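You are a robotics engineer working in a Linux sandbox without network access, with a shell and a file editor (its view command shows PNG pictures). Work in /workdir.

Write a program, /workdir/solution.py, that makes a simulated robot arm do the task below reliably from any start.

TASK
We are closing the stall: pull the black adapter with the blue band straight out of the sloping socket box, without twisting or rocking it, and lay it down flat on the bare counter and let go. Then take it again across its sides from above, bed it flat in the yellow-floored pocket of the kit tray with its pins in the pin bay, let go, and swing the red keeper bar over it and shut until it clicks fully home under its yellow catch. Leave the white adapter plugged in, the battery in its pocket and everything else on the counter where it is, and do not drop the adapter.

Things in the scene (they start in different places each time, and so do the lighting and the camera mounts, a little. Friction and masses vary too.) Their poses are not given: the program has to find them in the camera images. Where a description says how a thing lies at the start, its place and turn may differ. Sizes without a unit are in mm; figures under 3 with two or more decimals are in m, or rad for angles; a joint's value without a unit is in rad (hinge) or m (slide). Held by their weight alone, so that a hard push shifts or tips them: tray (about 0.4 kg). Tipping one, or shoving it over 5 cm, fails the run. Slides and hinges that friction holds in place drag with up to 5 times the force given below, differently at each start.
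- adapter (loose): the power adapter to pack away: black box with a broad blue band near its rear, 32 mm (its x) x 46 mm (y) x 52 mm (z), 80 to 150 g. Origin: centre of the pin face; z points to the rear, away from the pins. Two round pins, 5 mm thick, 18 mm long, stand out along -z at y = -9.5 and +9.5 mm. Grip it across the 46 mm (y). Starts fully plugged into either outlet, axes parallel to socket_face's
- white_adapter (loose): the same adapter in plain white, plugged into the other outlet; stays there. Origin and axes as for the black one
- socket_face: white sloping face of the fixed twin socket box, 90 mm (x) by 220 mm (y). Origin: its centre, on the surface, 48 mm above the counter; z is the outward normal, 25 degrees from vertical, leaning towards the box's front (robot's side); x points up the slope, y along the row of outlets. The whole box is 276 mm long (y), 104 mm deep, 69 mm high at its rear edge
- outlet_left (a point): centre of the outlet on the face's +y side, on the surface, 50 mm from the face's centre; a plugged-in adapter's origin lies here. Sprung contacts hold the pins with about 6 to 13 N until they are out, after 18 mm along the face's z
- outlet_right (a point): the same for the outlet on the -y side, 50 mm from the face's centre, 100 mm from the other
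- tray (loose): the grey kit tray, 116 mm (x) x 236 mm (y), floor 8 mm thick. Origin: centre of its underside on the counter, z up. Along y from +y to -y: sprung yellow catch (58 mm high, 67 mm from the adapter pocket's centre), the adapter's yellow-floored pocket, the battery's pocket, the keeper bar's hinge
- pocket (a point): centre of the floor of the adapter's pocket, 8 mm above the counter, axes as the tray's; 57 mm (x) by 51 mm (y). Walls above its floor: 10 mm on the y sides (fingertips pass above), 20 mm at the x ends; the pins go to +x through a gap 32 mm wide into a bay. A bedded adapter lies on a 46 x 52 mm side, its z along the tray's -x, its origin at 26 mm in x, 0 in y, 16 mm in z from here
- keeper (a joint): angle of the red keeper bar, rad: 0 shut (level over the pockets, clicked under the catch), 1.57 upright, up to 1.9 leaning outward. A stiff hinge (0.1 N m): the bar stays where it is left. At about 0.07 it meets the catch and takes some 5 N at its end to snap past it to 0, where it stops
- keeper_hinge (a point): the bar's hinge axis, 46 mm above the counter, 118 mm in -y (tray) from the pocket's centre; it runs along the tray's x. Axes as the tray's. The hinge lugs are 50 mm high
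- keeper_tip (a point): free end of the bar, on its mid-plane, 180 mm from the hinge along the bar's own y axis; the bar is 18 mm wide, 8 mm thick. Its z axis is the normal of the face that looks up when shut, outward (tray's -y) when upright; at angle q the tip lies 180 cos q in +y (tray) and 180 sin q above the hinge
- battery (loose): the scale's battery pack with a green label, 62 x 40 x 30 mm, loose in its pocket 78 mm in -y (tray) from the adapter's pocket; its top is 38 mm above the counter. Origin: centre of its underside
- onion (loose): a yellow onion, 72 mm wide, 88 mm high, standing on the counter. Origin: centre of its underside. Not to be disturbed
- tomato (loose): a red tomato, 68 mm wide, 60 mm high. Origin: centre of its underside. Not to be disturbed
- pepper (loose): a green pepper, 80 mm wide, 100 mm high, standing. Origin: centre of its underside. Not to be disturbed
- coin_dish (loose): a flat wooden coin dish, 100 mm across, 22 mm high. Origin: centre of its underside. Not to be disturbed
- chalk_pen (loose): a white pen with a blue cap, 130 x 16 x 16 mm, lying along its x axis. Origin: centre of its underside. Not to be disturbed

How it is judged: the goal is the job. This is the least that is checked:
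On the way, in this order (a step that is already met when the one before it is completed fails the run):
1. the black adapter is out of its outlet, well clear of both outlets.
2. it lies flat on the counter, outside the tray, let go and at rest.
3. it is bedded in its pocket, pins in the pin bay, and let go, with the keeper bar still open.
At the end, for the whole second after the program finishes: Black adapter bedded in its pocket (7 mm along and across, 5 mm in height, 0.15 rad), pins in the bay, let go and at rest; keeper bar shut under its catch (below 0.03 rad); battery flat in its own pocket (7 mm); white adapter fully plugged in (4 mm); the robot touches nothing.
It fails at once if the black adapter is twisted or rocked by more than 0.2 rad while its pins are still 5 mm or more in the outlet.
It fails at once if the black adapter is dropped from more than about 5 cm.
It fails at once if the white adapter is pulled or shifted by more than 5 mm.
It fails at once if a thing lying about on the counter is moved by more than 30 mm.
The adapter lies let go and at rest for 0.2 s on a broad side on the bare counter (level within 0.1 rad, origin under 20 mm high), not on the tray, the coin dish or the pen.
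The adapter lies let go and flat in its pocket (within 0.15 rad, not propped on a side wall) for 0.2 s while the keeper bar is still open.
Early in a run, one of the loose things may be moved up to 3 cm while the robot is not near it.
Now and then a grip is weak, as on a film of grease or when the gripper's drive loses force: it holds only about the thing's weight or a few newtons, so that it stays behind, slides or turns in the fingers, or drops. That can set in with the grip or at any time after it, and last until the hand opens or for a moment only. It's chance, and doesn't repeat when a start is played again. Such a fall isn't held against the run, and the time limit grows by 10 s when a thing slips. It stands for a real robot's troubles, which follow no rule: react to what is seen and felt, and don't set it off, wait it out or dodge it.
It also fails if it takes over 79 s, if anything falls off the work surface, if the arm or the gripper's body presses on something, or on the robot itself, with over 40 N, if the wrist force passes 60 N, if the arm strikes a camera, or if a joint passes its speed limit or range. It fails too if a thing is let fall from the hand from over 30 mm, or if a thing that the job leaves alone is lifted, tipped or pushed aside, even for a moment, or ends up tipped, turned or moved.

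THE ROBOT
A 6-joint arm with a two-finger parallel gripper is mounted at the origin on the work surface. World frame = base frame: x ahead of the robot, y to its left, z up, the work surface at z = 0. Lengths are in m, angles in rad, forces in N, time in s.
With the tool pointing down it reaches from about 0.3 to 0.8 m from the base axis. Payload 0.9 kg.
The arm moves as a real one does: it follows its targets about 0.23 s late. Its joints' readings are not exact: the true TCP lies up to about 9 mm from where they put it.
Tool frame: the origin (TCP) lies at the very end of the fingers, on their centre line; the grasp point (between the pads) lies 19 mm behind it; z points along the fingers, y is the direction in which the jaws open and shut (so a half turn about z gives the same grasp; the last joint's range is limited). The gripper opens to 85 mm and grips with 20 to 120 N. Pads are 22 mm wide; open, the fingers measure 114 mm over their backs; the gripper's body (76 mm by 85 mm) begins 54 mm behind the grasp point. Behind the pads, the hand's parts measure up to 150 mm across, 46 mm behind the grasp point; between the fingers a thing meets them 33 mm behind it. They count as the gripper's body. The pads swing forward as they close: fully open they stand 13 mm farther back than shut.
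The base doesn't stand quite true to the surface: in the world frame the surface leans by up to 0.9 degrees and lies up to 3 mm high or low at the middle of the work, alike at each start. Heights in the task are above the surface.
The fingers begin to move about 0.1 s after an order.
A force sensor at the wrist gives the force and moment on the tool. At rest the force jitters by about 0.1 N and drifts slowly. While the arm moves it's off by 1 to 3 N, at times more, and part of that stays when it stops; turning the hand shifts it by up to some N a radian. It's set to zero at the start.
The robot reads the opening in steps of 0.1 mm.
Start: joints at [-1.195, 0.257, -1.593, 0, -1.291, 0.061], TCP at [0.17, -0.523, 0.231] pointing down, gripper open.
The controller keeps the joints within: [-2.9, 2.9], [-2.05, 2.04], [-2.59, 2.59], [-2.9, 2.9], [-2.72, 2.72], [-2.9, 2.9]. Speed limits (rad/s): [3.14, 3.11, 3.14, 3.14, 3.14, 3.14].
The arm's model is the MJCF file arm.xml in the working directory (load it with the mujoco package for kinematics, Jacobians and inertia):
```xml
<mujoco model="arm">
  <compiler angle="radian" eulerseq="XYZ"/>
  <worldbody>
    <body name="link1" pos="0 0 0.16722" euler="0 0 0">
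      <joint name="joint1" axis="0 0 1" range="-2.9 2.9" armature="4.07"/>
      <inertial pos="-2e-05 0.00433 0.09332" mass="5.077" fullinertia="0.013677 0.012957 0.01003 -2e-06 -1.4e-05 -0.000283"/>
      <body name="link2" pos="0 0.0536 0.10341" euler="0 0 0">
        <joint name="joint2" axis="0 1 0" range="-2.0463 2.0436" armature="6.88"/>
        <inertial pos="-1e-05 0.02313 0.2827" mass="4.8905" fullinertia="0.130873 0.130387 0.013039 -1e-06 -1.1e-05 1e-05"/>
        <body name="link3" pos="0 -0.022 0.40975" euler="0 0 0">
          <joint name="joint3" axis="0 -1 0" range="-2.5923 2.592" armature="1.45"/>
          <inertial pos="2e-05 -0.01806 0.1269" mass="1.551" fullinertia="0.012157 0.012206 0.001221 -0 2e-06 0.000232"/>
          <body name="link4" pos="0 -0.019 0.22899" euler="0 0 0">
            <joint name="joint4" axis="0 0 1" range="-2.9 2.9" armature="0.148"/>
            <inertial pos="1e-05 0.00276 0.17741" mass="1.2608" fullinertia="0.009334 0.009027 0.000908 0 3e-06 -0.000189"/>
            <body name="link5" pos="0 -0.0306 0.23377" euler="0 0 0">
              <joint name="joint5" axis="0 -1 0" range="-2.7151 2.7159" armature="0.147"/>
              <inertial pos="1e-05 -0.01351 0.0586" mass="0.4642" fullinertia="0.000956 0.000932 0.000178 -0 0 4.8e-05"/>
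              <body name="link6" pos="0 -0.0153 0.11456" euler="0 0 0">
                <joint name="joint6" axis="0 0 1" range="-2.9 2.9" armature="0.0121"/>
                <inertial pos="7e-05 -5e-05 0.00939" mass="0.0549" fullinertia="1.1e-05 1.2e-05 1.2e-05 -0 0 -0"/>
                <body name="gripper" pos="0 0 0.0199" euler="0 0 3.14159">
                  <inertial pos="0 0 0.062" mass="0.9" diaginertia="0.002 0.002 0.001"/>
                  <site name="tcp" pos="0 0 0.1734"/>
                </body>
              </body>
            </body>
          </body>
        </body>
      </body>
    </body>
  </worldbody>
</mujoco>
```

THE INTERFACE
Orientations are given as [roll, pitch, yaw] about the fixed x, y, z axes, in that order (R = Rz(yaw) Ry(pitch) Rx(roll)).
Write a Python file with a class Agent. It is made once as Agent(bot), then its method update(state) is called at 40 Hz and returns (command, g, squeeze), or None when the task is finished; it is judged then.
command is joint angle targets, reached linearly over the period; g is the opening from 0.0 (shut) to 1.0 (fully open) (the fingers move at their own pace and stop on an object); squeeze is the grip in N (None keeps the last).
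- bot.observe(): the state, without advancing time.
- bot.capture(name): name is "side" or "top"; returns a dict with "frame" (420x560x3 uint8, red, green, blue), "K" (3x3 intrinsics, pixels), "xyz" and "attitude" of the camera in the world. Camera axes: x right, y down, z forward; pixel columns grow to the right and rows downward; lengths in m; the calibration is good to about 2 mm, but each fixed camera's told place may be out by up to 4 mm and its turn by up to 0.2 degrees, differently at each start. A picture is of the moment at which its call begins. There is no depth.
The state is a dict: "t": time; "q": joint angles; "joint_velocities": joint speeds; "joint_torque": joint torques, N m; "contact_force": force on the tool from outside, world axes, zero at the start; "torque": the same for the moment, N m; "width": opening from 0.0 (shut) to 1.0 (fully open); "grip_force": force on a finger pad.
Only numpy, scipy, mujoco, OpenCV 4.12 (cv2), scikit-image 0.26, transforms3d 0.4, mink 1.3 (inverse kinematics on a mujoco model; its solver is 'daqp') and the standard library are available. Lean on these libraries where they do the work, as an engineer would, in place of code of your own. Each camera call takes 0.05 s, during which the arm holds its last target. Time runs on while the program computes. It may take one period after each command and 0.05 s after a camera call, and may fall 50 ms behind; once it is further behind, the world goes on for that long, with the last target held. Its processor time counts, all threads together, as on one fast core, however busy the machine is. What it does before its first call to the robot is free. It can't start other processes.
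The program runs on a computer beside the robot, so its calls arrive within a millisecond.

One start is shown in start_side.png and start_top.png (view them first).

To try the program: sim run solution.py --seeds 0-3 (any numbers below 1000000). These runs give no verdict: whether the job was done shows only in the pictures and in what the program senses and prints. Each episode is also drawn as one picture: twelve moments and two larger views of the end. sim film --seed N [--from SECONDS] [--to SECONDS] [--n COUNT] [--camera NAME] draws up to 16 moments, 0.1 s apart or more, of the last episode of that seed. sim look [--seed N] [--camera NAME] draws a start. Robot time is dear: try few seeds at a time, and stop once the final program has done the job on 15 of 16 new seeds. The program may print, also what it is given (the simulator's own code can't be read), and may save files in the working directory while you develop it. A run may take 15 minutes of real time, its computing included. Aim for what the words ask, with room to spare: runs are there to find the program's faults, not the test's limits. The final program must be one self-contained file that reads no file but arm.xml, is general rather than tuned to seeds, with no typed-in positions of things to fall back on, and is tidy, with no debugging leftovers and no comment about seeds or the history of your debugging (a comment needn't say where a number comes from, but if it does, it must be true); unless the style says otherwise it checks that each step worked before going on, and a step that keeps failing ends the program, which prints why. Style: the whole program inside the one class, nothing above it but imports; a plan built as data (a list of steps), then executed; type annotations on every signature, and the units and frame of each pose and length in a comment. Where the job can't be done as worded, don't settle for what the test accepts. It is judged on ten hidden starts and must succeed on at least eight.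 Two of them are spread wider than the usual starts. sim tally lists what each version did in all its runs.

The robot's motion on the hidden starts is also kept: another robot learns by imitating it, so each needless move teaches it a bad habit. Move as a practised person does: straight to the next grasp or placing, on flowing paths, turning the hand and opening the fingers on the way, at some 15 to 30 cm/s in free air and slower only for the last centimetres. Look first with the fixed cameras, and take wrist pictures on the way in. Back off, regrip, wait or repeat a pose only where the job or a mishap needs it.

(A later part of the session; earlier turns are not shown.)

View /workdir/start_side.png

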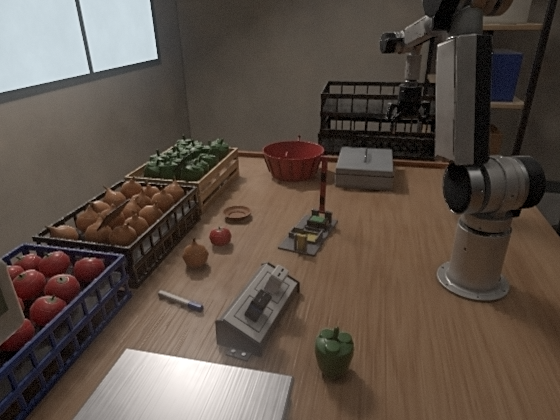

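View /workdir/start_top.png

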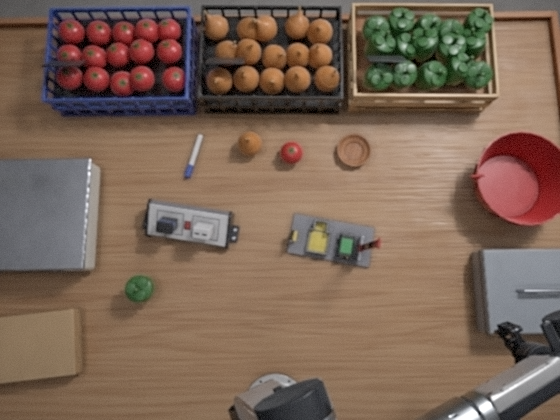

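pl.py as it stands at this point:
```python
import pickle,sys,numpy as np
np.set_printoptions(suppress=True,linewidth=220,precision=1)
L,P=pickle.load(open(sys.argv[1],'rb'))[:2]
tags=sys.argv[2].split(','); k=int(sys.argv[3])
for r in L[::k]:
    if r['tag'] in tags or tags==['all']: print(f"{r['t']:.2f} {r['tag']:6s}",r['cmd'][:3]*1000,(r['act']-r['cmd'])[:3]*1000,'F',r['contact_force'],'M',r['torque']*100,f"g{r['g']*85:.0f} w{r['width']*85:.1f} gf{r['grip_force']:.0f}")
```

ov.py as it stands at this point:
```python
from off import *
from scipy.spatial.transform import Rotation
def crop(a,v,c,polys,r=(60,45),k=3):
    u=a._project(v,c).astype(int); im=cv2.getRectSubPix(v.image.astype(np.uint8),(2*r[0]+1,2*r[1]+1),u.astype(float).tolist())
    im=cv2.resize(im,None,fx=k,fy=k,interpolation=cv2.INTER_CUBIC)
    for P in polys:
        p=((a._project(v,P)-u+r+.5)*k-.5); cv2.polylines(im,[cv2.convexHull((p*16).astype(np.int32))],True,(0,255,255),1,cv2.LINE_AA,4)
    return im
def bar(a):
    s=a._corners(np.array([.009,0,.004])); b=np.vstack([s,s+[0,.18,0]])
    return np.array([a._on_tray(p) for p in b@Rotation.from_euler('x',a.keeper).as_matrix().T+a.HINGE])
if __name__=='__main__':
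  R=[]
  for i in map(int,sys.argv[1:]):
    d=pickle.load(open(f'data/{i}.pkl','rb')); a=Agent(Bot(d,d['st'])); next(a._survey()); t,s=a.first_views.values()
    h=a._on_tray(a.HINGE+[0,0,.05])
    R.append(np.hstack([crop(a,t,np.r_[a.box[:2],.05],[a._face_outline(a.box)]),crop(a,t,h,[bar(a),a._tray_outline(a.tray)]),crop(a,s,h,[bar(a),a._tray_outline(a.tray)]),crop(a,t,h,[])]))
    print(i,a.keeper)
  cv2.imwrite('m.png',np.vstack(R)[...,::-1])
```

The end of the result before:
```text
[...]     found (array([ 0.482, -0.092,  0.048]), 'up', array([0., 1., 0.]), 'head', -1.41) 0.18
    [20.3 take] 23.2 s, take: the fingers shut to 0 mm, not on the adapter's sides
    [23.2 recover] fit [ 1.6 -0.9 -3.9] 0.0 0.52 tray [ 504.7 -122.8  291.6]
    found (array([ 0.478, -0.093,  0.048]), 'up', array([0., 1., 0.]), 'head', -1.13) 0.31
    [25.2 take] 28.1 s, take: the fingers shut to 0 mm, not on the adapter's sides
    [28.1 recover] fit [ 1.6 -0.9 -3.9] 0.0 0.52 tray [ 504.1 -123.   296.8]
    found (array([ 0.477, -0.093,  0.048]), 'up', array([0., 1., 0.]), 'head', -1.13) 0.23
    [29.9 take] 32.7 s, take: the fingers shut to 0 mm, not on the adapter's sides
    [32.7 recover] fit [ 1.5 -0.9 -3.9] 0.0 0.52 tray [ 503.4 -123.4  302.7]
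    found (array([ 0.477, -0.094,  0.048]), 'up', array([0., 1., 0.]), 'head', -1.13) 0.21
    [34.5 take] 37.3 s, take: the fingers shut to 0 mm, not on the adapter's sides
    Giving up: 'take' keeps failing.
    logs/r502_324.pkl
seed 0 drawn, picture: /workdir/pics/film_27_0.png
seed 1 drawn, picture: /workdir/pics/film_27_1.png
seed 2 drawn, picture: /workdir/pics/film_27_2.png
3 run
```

```bash
cd /workdir; python pl.py logs/r449_305.pkl bed 1 | tail -42;  python pl.py logs/r449_305.pkl shut_keeper 2 | head -66; cat > pv.py <<'E'
from ov import *
rows=[]
for f,idx in (x.split(':') for x in sys.argv[1:]):
    L,P=pickle.load(open(f'logs/{f}.pkl','rb')); b=Bot({'top':[P[0][1]],'side':[P[1][1]]},L[0]); a=Agent(b); next(a._survey()); r=[]
    print(f,[(i,p[0],p[3]) for i,p in enumerate(P)])
    for i in idx.split(','):
        n,c,st,tag=P[int(i)]; b.d[n]=[c]; a.state=st; v=a._look(n); im=v.image.copy(); im[cv2.morphologyEx(v.hidden.astype(np.uint8),cv2.MORPH_GRADIENT,np.ones((2,2)))>0]=(0,255,0)
        r.append(crop(a,v._replace(image=im),a._on_tray(a.POCKET+[0,0,.02]),[],(40,35),5))
    rows.append(np.hstack(r))
cv2.imwrite('m.png',np.vstack(rows)[...,::-1])
E
python pv.py r449_305:3,4,-2,-1 r447_291:3,4,5,6 r502_324:3,4,5,6
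```

View /workdir/m.png

```text
14.82 bed    [ 403.9 -254.4   53.1] [0.  0.1 1.5] F [-8.  -4.5 -1.2] M [-15.9  25.8   7.5] g0 w44.8 gf58
14.85 bed    [ 403.9 -254.4   52.8] [0.1 0.1 1.5] F [-7.9 -4.7 -1.4] M [-15.7  26.1   8. ] g0 w45.4 gf25
14.88 bed    [ 403.9 -254.4   52.4] [0.1 0.1 1.5] F [-7.6 -5.  -1.4] M [-16.   25.9   7.5] g0 w45.5 gf13
14.90 bed    [ 403.9 -254.4   52. ] [0.1 0.1 1.5] F [-8.  -4.9 -1.1] M [-15.8  25.4   7. ] g0 w45.5 gf10
14.93 bed    [ 403.9 -254.4   51.6] [0.1 0.  1.6] F [-7.5 -4.9 -1.3] M [-16.   23.2   7.2] g0 w45.5 gf9
14.95 bed    [ 403.9 -254.4   51.3] [0.1 0.  1.6] F [-8.4 -3.9  0.6] M [-7.3 29.7  7. ] g0 w45.6 gf9
14.97 bed    [ 403.9 -254.4   50.9] [0.2 0.  1.6] F [-8.1 -4.   0.7] M [-4.3 28.8  7.6] g0 w45.6 gf9
15.00 bed    [ 403.9 -254.4   50.5] [0.2 0.  1.7] F [-8.2 -4.2  0.7] M [-1.7 29.4  7.5] g0 w45.6 gf9
15.03 bed    [ 403.9 -254.4   50.1] [0.2 0.  1.7] F [-8.1 -4.2  0.7] M [-1.7 28.8  7.8] g0 w45.6 gf9
15.05 bed    [ 403.9 -254.4   49.8] [0.2 0.  1.7] F [-8.1 -4.5  1.3] M [-2.1 28.9  7.6] g0 w45.6 gf9
15.07 bed    [ 403.9 -254.4   49.4] [0.2 0.  1.7] F [-8.1 -4.2  1.3] M [-2.9 29.   7.9] g0 w45.6 gf9
15.10 bed    [ 403.9 -254.4   49. ] [0.1 0.  1.7] F [-8.1 -3.7  1.3] M [-2.2 29.3  8.3] g0 w45.6 gf9
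15.12 bed    [ 403.9 -254.4   48.6] [0.1 0.  1.6] F [-8.5 -4.   1. ] M [-4.  30.1  8.4] g0 w45.6 gf9
15.15 bed    [ 403.9 -254.4   48.3] [0.1 0.  1.6] F [-8.7 -4.1  0.8] M [-6.1 28.7  8. ] g0 w45.6 gf9
15.18 bed    [ 403.9 -254.4   47.9] [0.1 0.  1.5] F [-8.1 -4.3  1.1] M [-6.3 29.   7.9] g0 w45.6 gf9
15.20 bed    [ 403.9 -254.4   47.5] [0.1 0.1 1.5] F [-7.9 -4.7  1.1] M [-6.5 27.4  6.9] g0 w45.6 gf9
15.22 bed    [ 403.9 -254.4   47.1] [0.1 0.1 1.5] F [-7.8 -4.3  1.1] M [-7.4 27.5  7.4] g0 w45.6 gf9
15.25 bed    [ 403.9 -254.4   46.8] [0.1 0.1 1.5] F [-7.7 -4.2  0.9] M [-7.8 27.   7.3] g0 w45.6 gf9
15.28 bed    [ 403.9 -254.4   46.4] [0.1 0.1 1.5] F [-7.7 -4.5  0.7] M [-8.1 27.6  7.3] g0 w45.6 gf9
15.30 bed    [ 403.9 -254.4   46. ] [0.1 0.1 1.5] F [-7.8 -4.7  0.6] M [-8.3 27.1  7.6] g0 w45.6 gf9
15.32 bed    [ 403.9 -254.4   45.6] [0.1 0.1 1.5] F [-8.1 -4.3  0.6] M [-7.  28.3  7.2] g0 w45.6 gf9
15.35 bed    [ 403.9 -254.4   45.3] [0.  0.1 1.5] F [-7.7 -4.7  0.5] M [-7.3 27.9  7. ] g0 w45.6 gf9
15.38 bed    [ 403.9 -254.4   44.9] [0.  0.1 1.5] F [-7.7 -4.8  0.7] M [-8.  28.2  8.1] g0 w45.6 gf9
15.40 bed    [ 403.9 -254.4   44.5] [0.  0.1 1.5] F [-8.  -4.5  0.8] M [-6.6 29.1  7.9] g0 w45.6 gf9
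15.43 bed    [ 403.9 -254.4   44.1] [0.  0.1 1.5] F [-7.5 -4.4  0.8] M [-6.1 28.3  7.3] g0 w45.6 gf9
15.45 bed    [ 403.9 -254.4   43.8] [0.  0.1 1.5] F [-7.7 -4.   0.9] M [-4.8 28.6  7.2] g0 w45.6 gf9
15.47 bed    [ 403.9 -254.4   43.4] [0.  0.1 1.5] F [-8.1 -4.4  0.7] M [-5.2 29.5  8.1] g0 w45.6 gf9
15.50 bed    [ 403.9 -254.4   43. ] [0.  0.1 1.5] F [-8.  -4.5  1. ] M [-4.5 29.2  7.7] g0 w45.6 gf9
15.53 bed    [ 403.9 -254.4   42.6] [0.  0.1 1.5] F [-8.2 -4.5  0.5] M [-5.2 28.2  6.7] g0 w45.6 gf9
15.55 bed    [ 403.9 -254.4   42.3] [0.  0.1 1.5] F [-8.1 -4.9  0.4] M [-4.2 29.2  7.3] g0 w45.6 gf9
15.57 bed    [ 403.9 -254.4   41.9] [0.  0.1 1.5] F [-7.9 -4.8  1. ] M [-4.1 28.9  7.6] g0 w45.6 gf9
15.60 bed    [ 403.9 -254.4   41.5] [0.  0.1 1.5] F [-7.5 -4.6  0.9] M [-2.4 28.3  7.7] g0 w45.6 gf9
15.62 bed    [ 403.9 -254.4   41.1] [0.  0.1 1.5] F [-7.  -3.9  0.8] M [-1.9 27.9  7.3] g0 w45.6 gf9
15.65 bed    [ 403.9 -254.4   40.8] [0.  0.1 1.5] F [-7.1 -4.6  0.4] M [-2.5 27.3  7.3] g0 w45.6 gf9
15.68 bed    [ 403.9 -254.4   40.4] [0.  0.1 1.5] F [-7.1 -4.1  0.6] M [-2.  28.1  7.3] g0 w45.6 gf9
15.70 bed    [ 404.2 -254.5   43.1] [ 0.   0.  -1.2] F [-6.6 -6.4 24.9] M [ 8.9 40.8  8. ] g62 w44.8 gf71
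15.72 bed    [ 404.2 -254.5   43.1] [ 0.1 -0.  -1.2] F [-9.1 -5.1 25.4] M [27.4 73.8 10. ] g62 w44.8 gf71
15.75 bed    [ 404.2 -254.5   43.1] [ 0.1 -0.  -1.2] F [-8.8 -5.2 25.3] M [28.8 68.4  9.8] g62 w44.8 gf71
15.78 bed    [ 404.2 -254.5   43.1] [ 0.1 -0.  -1.2] F [-9.  -5.  25.4] M [31.9 68.2  9.6] g62 w44.8 gf71
15.80 bed    [ 404.2 -254.5   43.1] [ 0.1 -0.  -1.2] F [-9.3 -4.8 25.1] M [34.8 73.6 10.5] g62 w44.8 gf71
15.82 bed    [ 404.2 -254.5   43.1] [-0.3  0.2 -1.6] F [-8.6 -3.6 -1.8] M [-9.3 33.9  7.4] g62 w47.1 gf0
15.85 bed    [ 404.2 -254.5   43.1] [-0.1  0.1 -1.5] F [-6.4 -6.3  0.4] M [-37.5  14.8   7.6] g62 w50.6 gf1
18.15 shut_keeper [ 436.5 -388.2  230.7] [ 0.   0.3 -0.6] F [-7.3 -4.6  0.3] M [-14.9  24.8   7.3] g0 w0.0 gf0
18.20 shut_keeper [ 436.4 -388.   230.7] [ 0.1  0.1 -0.6] F [-7.5 -4.5  0.2] M [-15.   25.3   7. ] g0 w0.0 gf0
18.25 shut_keeper [ 436.3 -387.2  230.7] [ 0.2 -0.7 -0.6] F [-7.6 -4.6  0.4] M [-15.3  25.1   7. ] g0 w0.0 gf0
18.30 shut_keeper [ 435.9 -385.4  230.7] [ 0.6 -2.5 -0.6] F [-7.3 -4.7  0.3] M [-16.   25.2   6.7] g0 w0.0 gf0
18.35 shut_keeper [ 435.1 -382.1  230.5] [ 1.4 -5.6 -0.6] F [-7.4 -5.2  0.9] M [-19.7  24.7   7.4] g0 w0.0 gf0
18.40 shut_keeper [ 434.1 -377.2  230.2] [ 2.  -8.8 -1.1] F [-7.3 -5.1  0.1] M [-21.3  22.7   7. ] g0 w0.0 gf0
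18.45 shut_keeper [ 432.7 -370.8  229.5] [  2.2 -11.9  -1.3] F [-8.2 -5.1 -0.2] M [-19.9  24.6   7.1] g0 w0.0 gf0
18.50 shut_keeper [ 431.1 -363.4  228.3] [  2.6 -14.3  -0.5] F [-8.4 -5.6 -0.5] M [-20.1  26.1   8. ] g0 w0.0 gf0
18.55 shut_keeper [ 429.4 -355.5  226.6] [  3.  -15.9   1.2] F [-8.8 -4.8  0.6] M [-18.6  26.2   8.2] g0 w0.0 gf0
18.60 shut_keeper [ 427.6 -347.6  224.3] [  3.4 -16.6   3.3] F [-9.2 -5.5 -0.9] M [-47.   28.6   9. ] g0 w-0.0 gf1
18.65 shut_keeper [ 425.9 -339.8  221.5] [  3.6 -16.6   5.1] F [-8.7 -5.6 -1.3] M [-43.4  33.6   9.4] g0 w-0.0 gf1
18.70 shut_keeper [ 424.3 -332.2  218.3] [  3.5 -16.    6.5] F [-7.8 -6.3  0.7] M [-36.3  38.2   8.8] g0 w-0.0 gf1
18.75 shut_keeper [ 422.6 -324.7  214.6] [  3.5 -15.5   7.6] F [-7.7 -6.1  2.4] M [-31.1  29.5   8.9] g0 w-0.0 gf1
18.80 shut_keeper [ 421.1 -317.5  210.6] [  3.5 -14.9   8.4] F [-7.9 -4.1  2.2] M [-28.1  26.5   8.2] g0 w-0.0 gf1
18.85 shut_keeper [ 419.5 -310.5  206.1] [  3.4 -14.3   9. ] F [-8.  -4.4  1. ] M [-28.1  23.4   7.4] g0 w-0.0 gf1
18.90 shut_keeper [ 418.1 -303.7  201.3] [  3.2 -13.8   9.5] F [-7.2 -4.7  1.3] M [-23.9  22.7   7.4] g0 w-0.0 gf1
18.95 shut_keeper [ 416.6 -297.2  196.1] [  3.  -13.2  10.1] F [-7.4 -4.3  0.9] M [-23.5  23.6   8. ] g0 w-0.0 gf1
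19.00 shut_keeper [ 415.3 -290.9  190.6] [  2.8 -12.7  10.8] F [-8.2 -6.3  1.3] M [-21.3  24.7   7.5] g0 w-0.0 gf1
19.05 shut_keeper [ 414.  -285.   184.7] [  2.7 -12.1  11.5] F [-8.  -5.3  1.5] M [-19.6  24.9   7.1] g0 w-0.0 gf1
19.10 shut_keeper [ 412.8 -279.4  178.5] [  2.5 -11.4  12.2] F [-8.3 -4.9  1.9] M [-16.   27.2   7.5] g0 w-0.0 gf1
19.15 shut_keeper [ 411.6 -274.2  171.9] [  2.4 -10.8  12.9] F [-8.5 -5.8  2.1] M [-17.9  26.9   7.3] g0 w-0.0 gf1
19.20 shut_keeper [ 410.6 -269.3  165.1] [  2.2 -10.   13.6] F [-8.5 -4.7  2.9] M [-14.3  26.4   7.4] g0 w-0.0 gf1
19.25 shut_keeper [ 409.6 -264.7  158.1] [ 2.1 -9.3 14.1] F [-9.3 -4.6  1.8] M [-12.5  25.9   7.7] g0 w-0.0 gf1
19.30 shut_keeper [ 408.6 -260.5  150.8] [ 1.9 -8.6 14.6] F [-9.1 -4.5  1.6] M [-12.9  27.9   8.4] g0 w-0.0 gf1
19.35 shut_keeper [ 407.8 -256.5  143.4] [ 1.8 -8.  15.4] F [-8.  -5.1 -0.4] M [-11.   29.9   7.6] g0 w0.0 gf1
19.40 shut_keeper [ 407.  -252.8  135.8] [ 1.8 -7.5 16.6] F [-8.5 -5.   0. ] M [-12.4  37.    7.8] g0 w0.0 gf1
19.45 shut_keeper [ 406.2 -249.3  128.1] [ 1.9 -7.1 17.8] F [-9.  -3.4  2. ] M [-9.7 35.2  7.8] g0 w0.0 gf1
19.50 shut_keeper [ 405.5 -246.1  120.3] [ 2.  -6.7 18.3] F [-7.9 -3.9  1.6] M [-6.8 32.4  7.4] g0 w0.0 gf1
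19.55 shut_keeper [ 404.9 -243.3  112.4] [ 1.9 -6.  18.2] F [-8.  -4.3  0.7] M [-3.2 29.4  7.7] g0 w0.0 gf1
19.60 shut_keeper [ 404.4 -241.   104.8] [ 1.7 -5.2 17.6] F [-7.1 -3.5  0.3] M [-1.8 24.8  7.5] g0 w0.0 gf1
19.65 shut_keeper [ 404.  -239.1   98. ] [ 1.4 -4.2 16.2] F [-7.4 -2.8  1.5] M [ 0.7 20.4  6.9] g0 w0.0 gf1
19.70 shut_keeper [ 403.7 -237.8   92.3] [ 1.1 -3.1 14. ] F [-7.  -4.5 -0.1] M [-8.1 12.2  6.8] g0 w0.0 gf1
19.75 shut_keeper [ 403.5 -236.9   88.1] [ 0.9 -2.1 11.2] F [-7.8 -5.5  0.5] M [-28.1   8.2   7.1] g0 w-0.0 gf0
19.80 shut_keeper [ 403.4 -236.4   85.3] [ 0.6 -1.2  8. ] F [-7.5 -4.8  0.1] M [-30.1  11.6   6.9] g0 w-0.0 gf0
19.85 shut_keeper [ 403.3 -236.1   83.5] [ 0.3 -0.5  5. ] F [-7.6 -5.7 -0.4] M [-26.   10.1   7.2] g0 w-0.0 gf0
19.90 shut_keeper [ 403.3 -236.    82.5] [-0.  -0.1  2.5] F [-7.7 -5.3  0.5] M [-21.6   7.    6.7] g0 w-0.0 gf0
19.95 shut_keeper [ 403.3 -235.9   81.7] [-0.1  0.1  1.2] F [-7.2 -4.9  0.7] M [-12.4   8.7   7.5] g0 w-0.0 gf0
20.00 shut_keeper [ 403.3 -235.9   81. ] [-0.1  0.1  0.9] F [-7.  -3.6  0.7] M [-1.1 13.7  7.1] g0 w0.0 gf0
20.05 shut_keeper [ 403.3 -235.8   80.2] [-0.1  0.   1. ] F [-7.7 -3.6  0.7] M [ 3.9 22.   6.8] g0 w0.0 gf0
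20.10 shut_keeper [ 403.3 -235.8   79.5] [-0.1 -0.   1.4] F [-7.9 -3.7  1.1] M [ 3.4 29.9  6.7] g0 w0.0 gf0
20.15 shut_keeper [ 403.2 -235.7   78.7] [-0.1 -0.1  1.7] F [-8.  -3.9  1.4] M [ 2.1 33.2  7.4] g0 w0.0 gf0
20.20 shut_keeper [ 403.2 -235.7   78. ] [-0.  -0.2  1.8] F [-8.2 -3.9  1.2] M [ 1.3 34.3  7.5] g0 w0.0 gf0
20.25 shut_keeper [ 403.2 -235.6   77.2] [-0.  -0.2  1.8] F [-8.8 -2.9  5.5] M [21.9 43.7  7.5] g0 w0.0 gf3
20.30 shut_keeper [ 403.2 -235.6   76.5] [ 0.1 -0.2  2. ] F [-9.8 -2.9  8.6] M [21.1 66.6  7.7] g0 w0.0 gf4
20.35 shut_keeper [ 403.2 -235.5   75.7] [ 0.1 -0.2  2.2] F [-10.7  -3.3   9.4] M [17.9 79.4  8.6] g0 w0.0 gf5
20.40 shut_keeper [ 403.3 -235.7   78.7] [-0.   0.  -1.2] F [-11.9  -2.3  17.8] M [ 43.  107.6   8.3] g0 w0.0 gf9
20.45 shut_keeper [ 403.3 -235.7   78.7] [ 0.   0.  -1.4] F [-12.   -2.3  19.9] M [ 41.3 113.7   8.6] g0 w0.0 gf10
20.50 shut_keeper [ 403.3 -235.7   79.2] [ 0.   0.  -1.9] F [-11.7  -2.4  19.9] M [ 42.7 112.5   8.8] g0 w0.0 gf10
20.55 shut_keeper [ 403.3 -235.7   80.7] [ 0.   0.  -3.4] F [-11.8  -2.4  19.8] M [ 42.4 112.9   8.6] g0 w0.0 gf10
20.60 shut_keeper [ 403.3 -235.7   83.8] [-0.1  0.1 -6.4] F [-8.5 -4.3 11.8] M [ 1.9 51.7  7.6] g0 w0.0 gf6
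20.65 shut_keeper [ 403.3 -235.7   88.8] [ -0.3   0.2 -10.7] F [-6.2 -6.   0.3] M [-32.9  10.2   7.2] g0 w-0.0 gf0
20.70 shut_keeper [ 403.3 -235.7   95.7] [ -1.7   0.9 -15.8] F [-7.2 -4.4 -1.9] M [-14.7  24.8   7.3] g0 w-0.0 gf0
20.75 shut_keeper [ 403.3 -235.7  104.2] [ -3.3   1.6 -20. ] F [-9.6 -4.4 -2.3] M [-13.6  30.7   7.8] g0 w0.0 gf0
20.80 shut_keeper [ 403.3 -235.7  113.7] [ -2.9   1.5 -22. ] F [-8.7 -5.2 -0.8] M [-15.8  28.8   8.1] g0 w0.0 gf0
20.85 shut_keeper [ 403.3 -235.7  123.6] [ -1.8   0.9 -22.4] F [-7.5 -5.   0.6] M [-15.2  25.3   7.7] g0 w0.0 gf0
20.90 shut_keeper [ 403.3 -235.7  133.1] [ -0.9   0.5 -21.6] F [-7.8 -4.9 -1.6] M [-15.9  25.6   7.8] g0 w0.0 gf0
20.95 shut_keeper [ 403.3 -235.7  141.6] [ -0.4   0.2 -19.7] F [-8.6 -5.5  0.4] M [-15.8  24.4   7.6] g0 w0.0 gf0
21.00 shut_keeper [ 403.3 -235.7  148.5] [ -0.2   0.2 -16.8] F [-8.7 -4.9  0.1] M [-13.9  26.    7.3] g0 w0.0 gf0
21.05 shut_keeper [ 403.3 -235.7  153.5] [ -0.2   0.1 -13. ] F [-8.8 -4.6  0.4] M [-15.4  27.6   7.8] g0 w0.0 gf0
21.10 shut_keeper [ 403.3 -235.7  156.6] [-0.2  0.2 -8.9] F [-7.  -4.3  0.7] M [-15.   25.8   7. ] g0 w0.0 gf0
21.15 shut_keeper [ 403.3 -235.7  158.1] [-0.3  0.2 -5. ] F [-7.3 -4.3  0.9] M [-15.4  26.1   7.7] g0 w0.0 gf0
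21.20 shut_keeper [ 403.3 -235.7  158.6] [-0.2  0.1 -1.9] F [-7.7 -4.7  1.2] M [-14.8  26.8   7.8] g0 w0.0 gf0
21.25 shut_keeper [ 403.3 -235.7  158.7] [-0.1  0.1 -0.1] F [-7.2 -4.6  0.6] M [-15.7  25.5   6.9] g0 w0.0 gf0
21.30 shut_keeper [ 403.3 -235.7  158.7] [-0.2  0.1  0.3] F [-7.9 -4.  -0.3] M [-14.8  26.    8.1] g0 w0.0 gf0
21.35 shut_keeper [ 403.3 -235.7  158.7] [-0.2  0.2  0.4] F [-8.  -4.3 -0.3] M [-13.9  26.8   7.7] g0 w0.0 gf0
25.10 shut_keeper [ 404.1 -239.2   93.8] [ 0.2  0.1 -0.4] F [-7.7 -4.9 -0.2] M [-16.2  25.3   7.8] g0 w0.0 gf0
r449_305 [(0, 'top', 'survey'), (1, 'side', 'survey'), (2, 'top', 'take'), (3, 'top', 'check_lying'), (4, 'top', 'check_bedded'), (5, 'top', 'recover'), (6, 'top', 'recover'), (7, 'top', 'recover'), (8, 'top', 'shut_keeper'), (9, 'side', 'shut_keeper')]
r447_291 [(0, 'top', 'survey'), (1, 'side', 'survey'), (2, 'top', 'take'), (3, 'top', 'check_lying'), (4, 'top', 'check_bedded'), (5, 'top', 'recover'), (6, 'side', 'recover'), (7, 'top', 'recover'), (8, 'side', 'recover'), (9, 'top', 'recover'), (10, 'side', 'recover'), (11, 'top', 'recover'), (12, 'side', 'recover'), (13, 'top', 'recover'), (14, 'side', 'recover')]
r502_324 [(0, 'top', 'survey'), (1, 'side', 'survey'), (2, 'top', 'take'), (3, 'top', 'check_lying'), (4, 'top', 'check_bedded'), (5, 'top', 'recover'), (6, 'side', 'recover'), (7, 'top', 'recover'), (8, 'side', 'recover'), (9, 'top', 'recover'), (10, 'side', 'recover'), (11, 'top', 'recover'), (12, 'side', 'recover'), (13, 'top', 'take'), (14, 'side', 'take')]
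```

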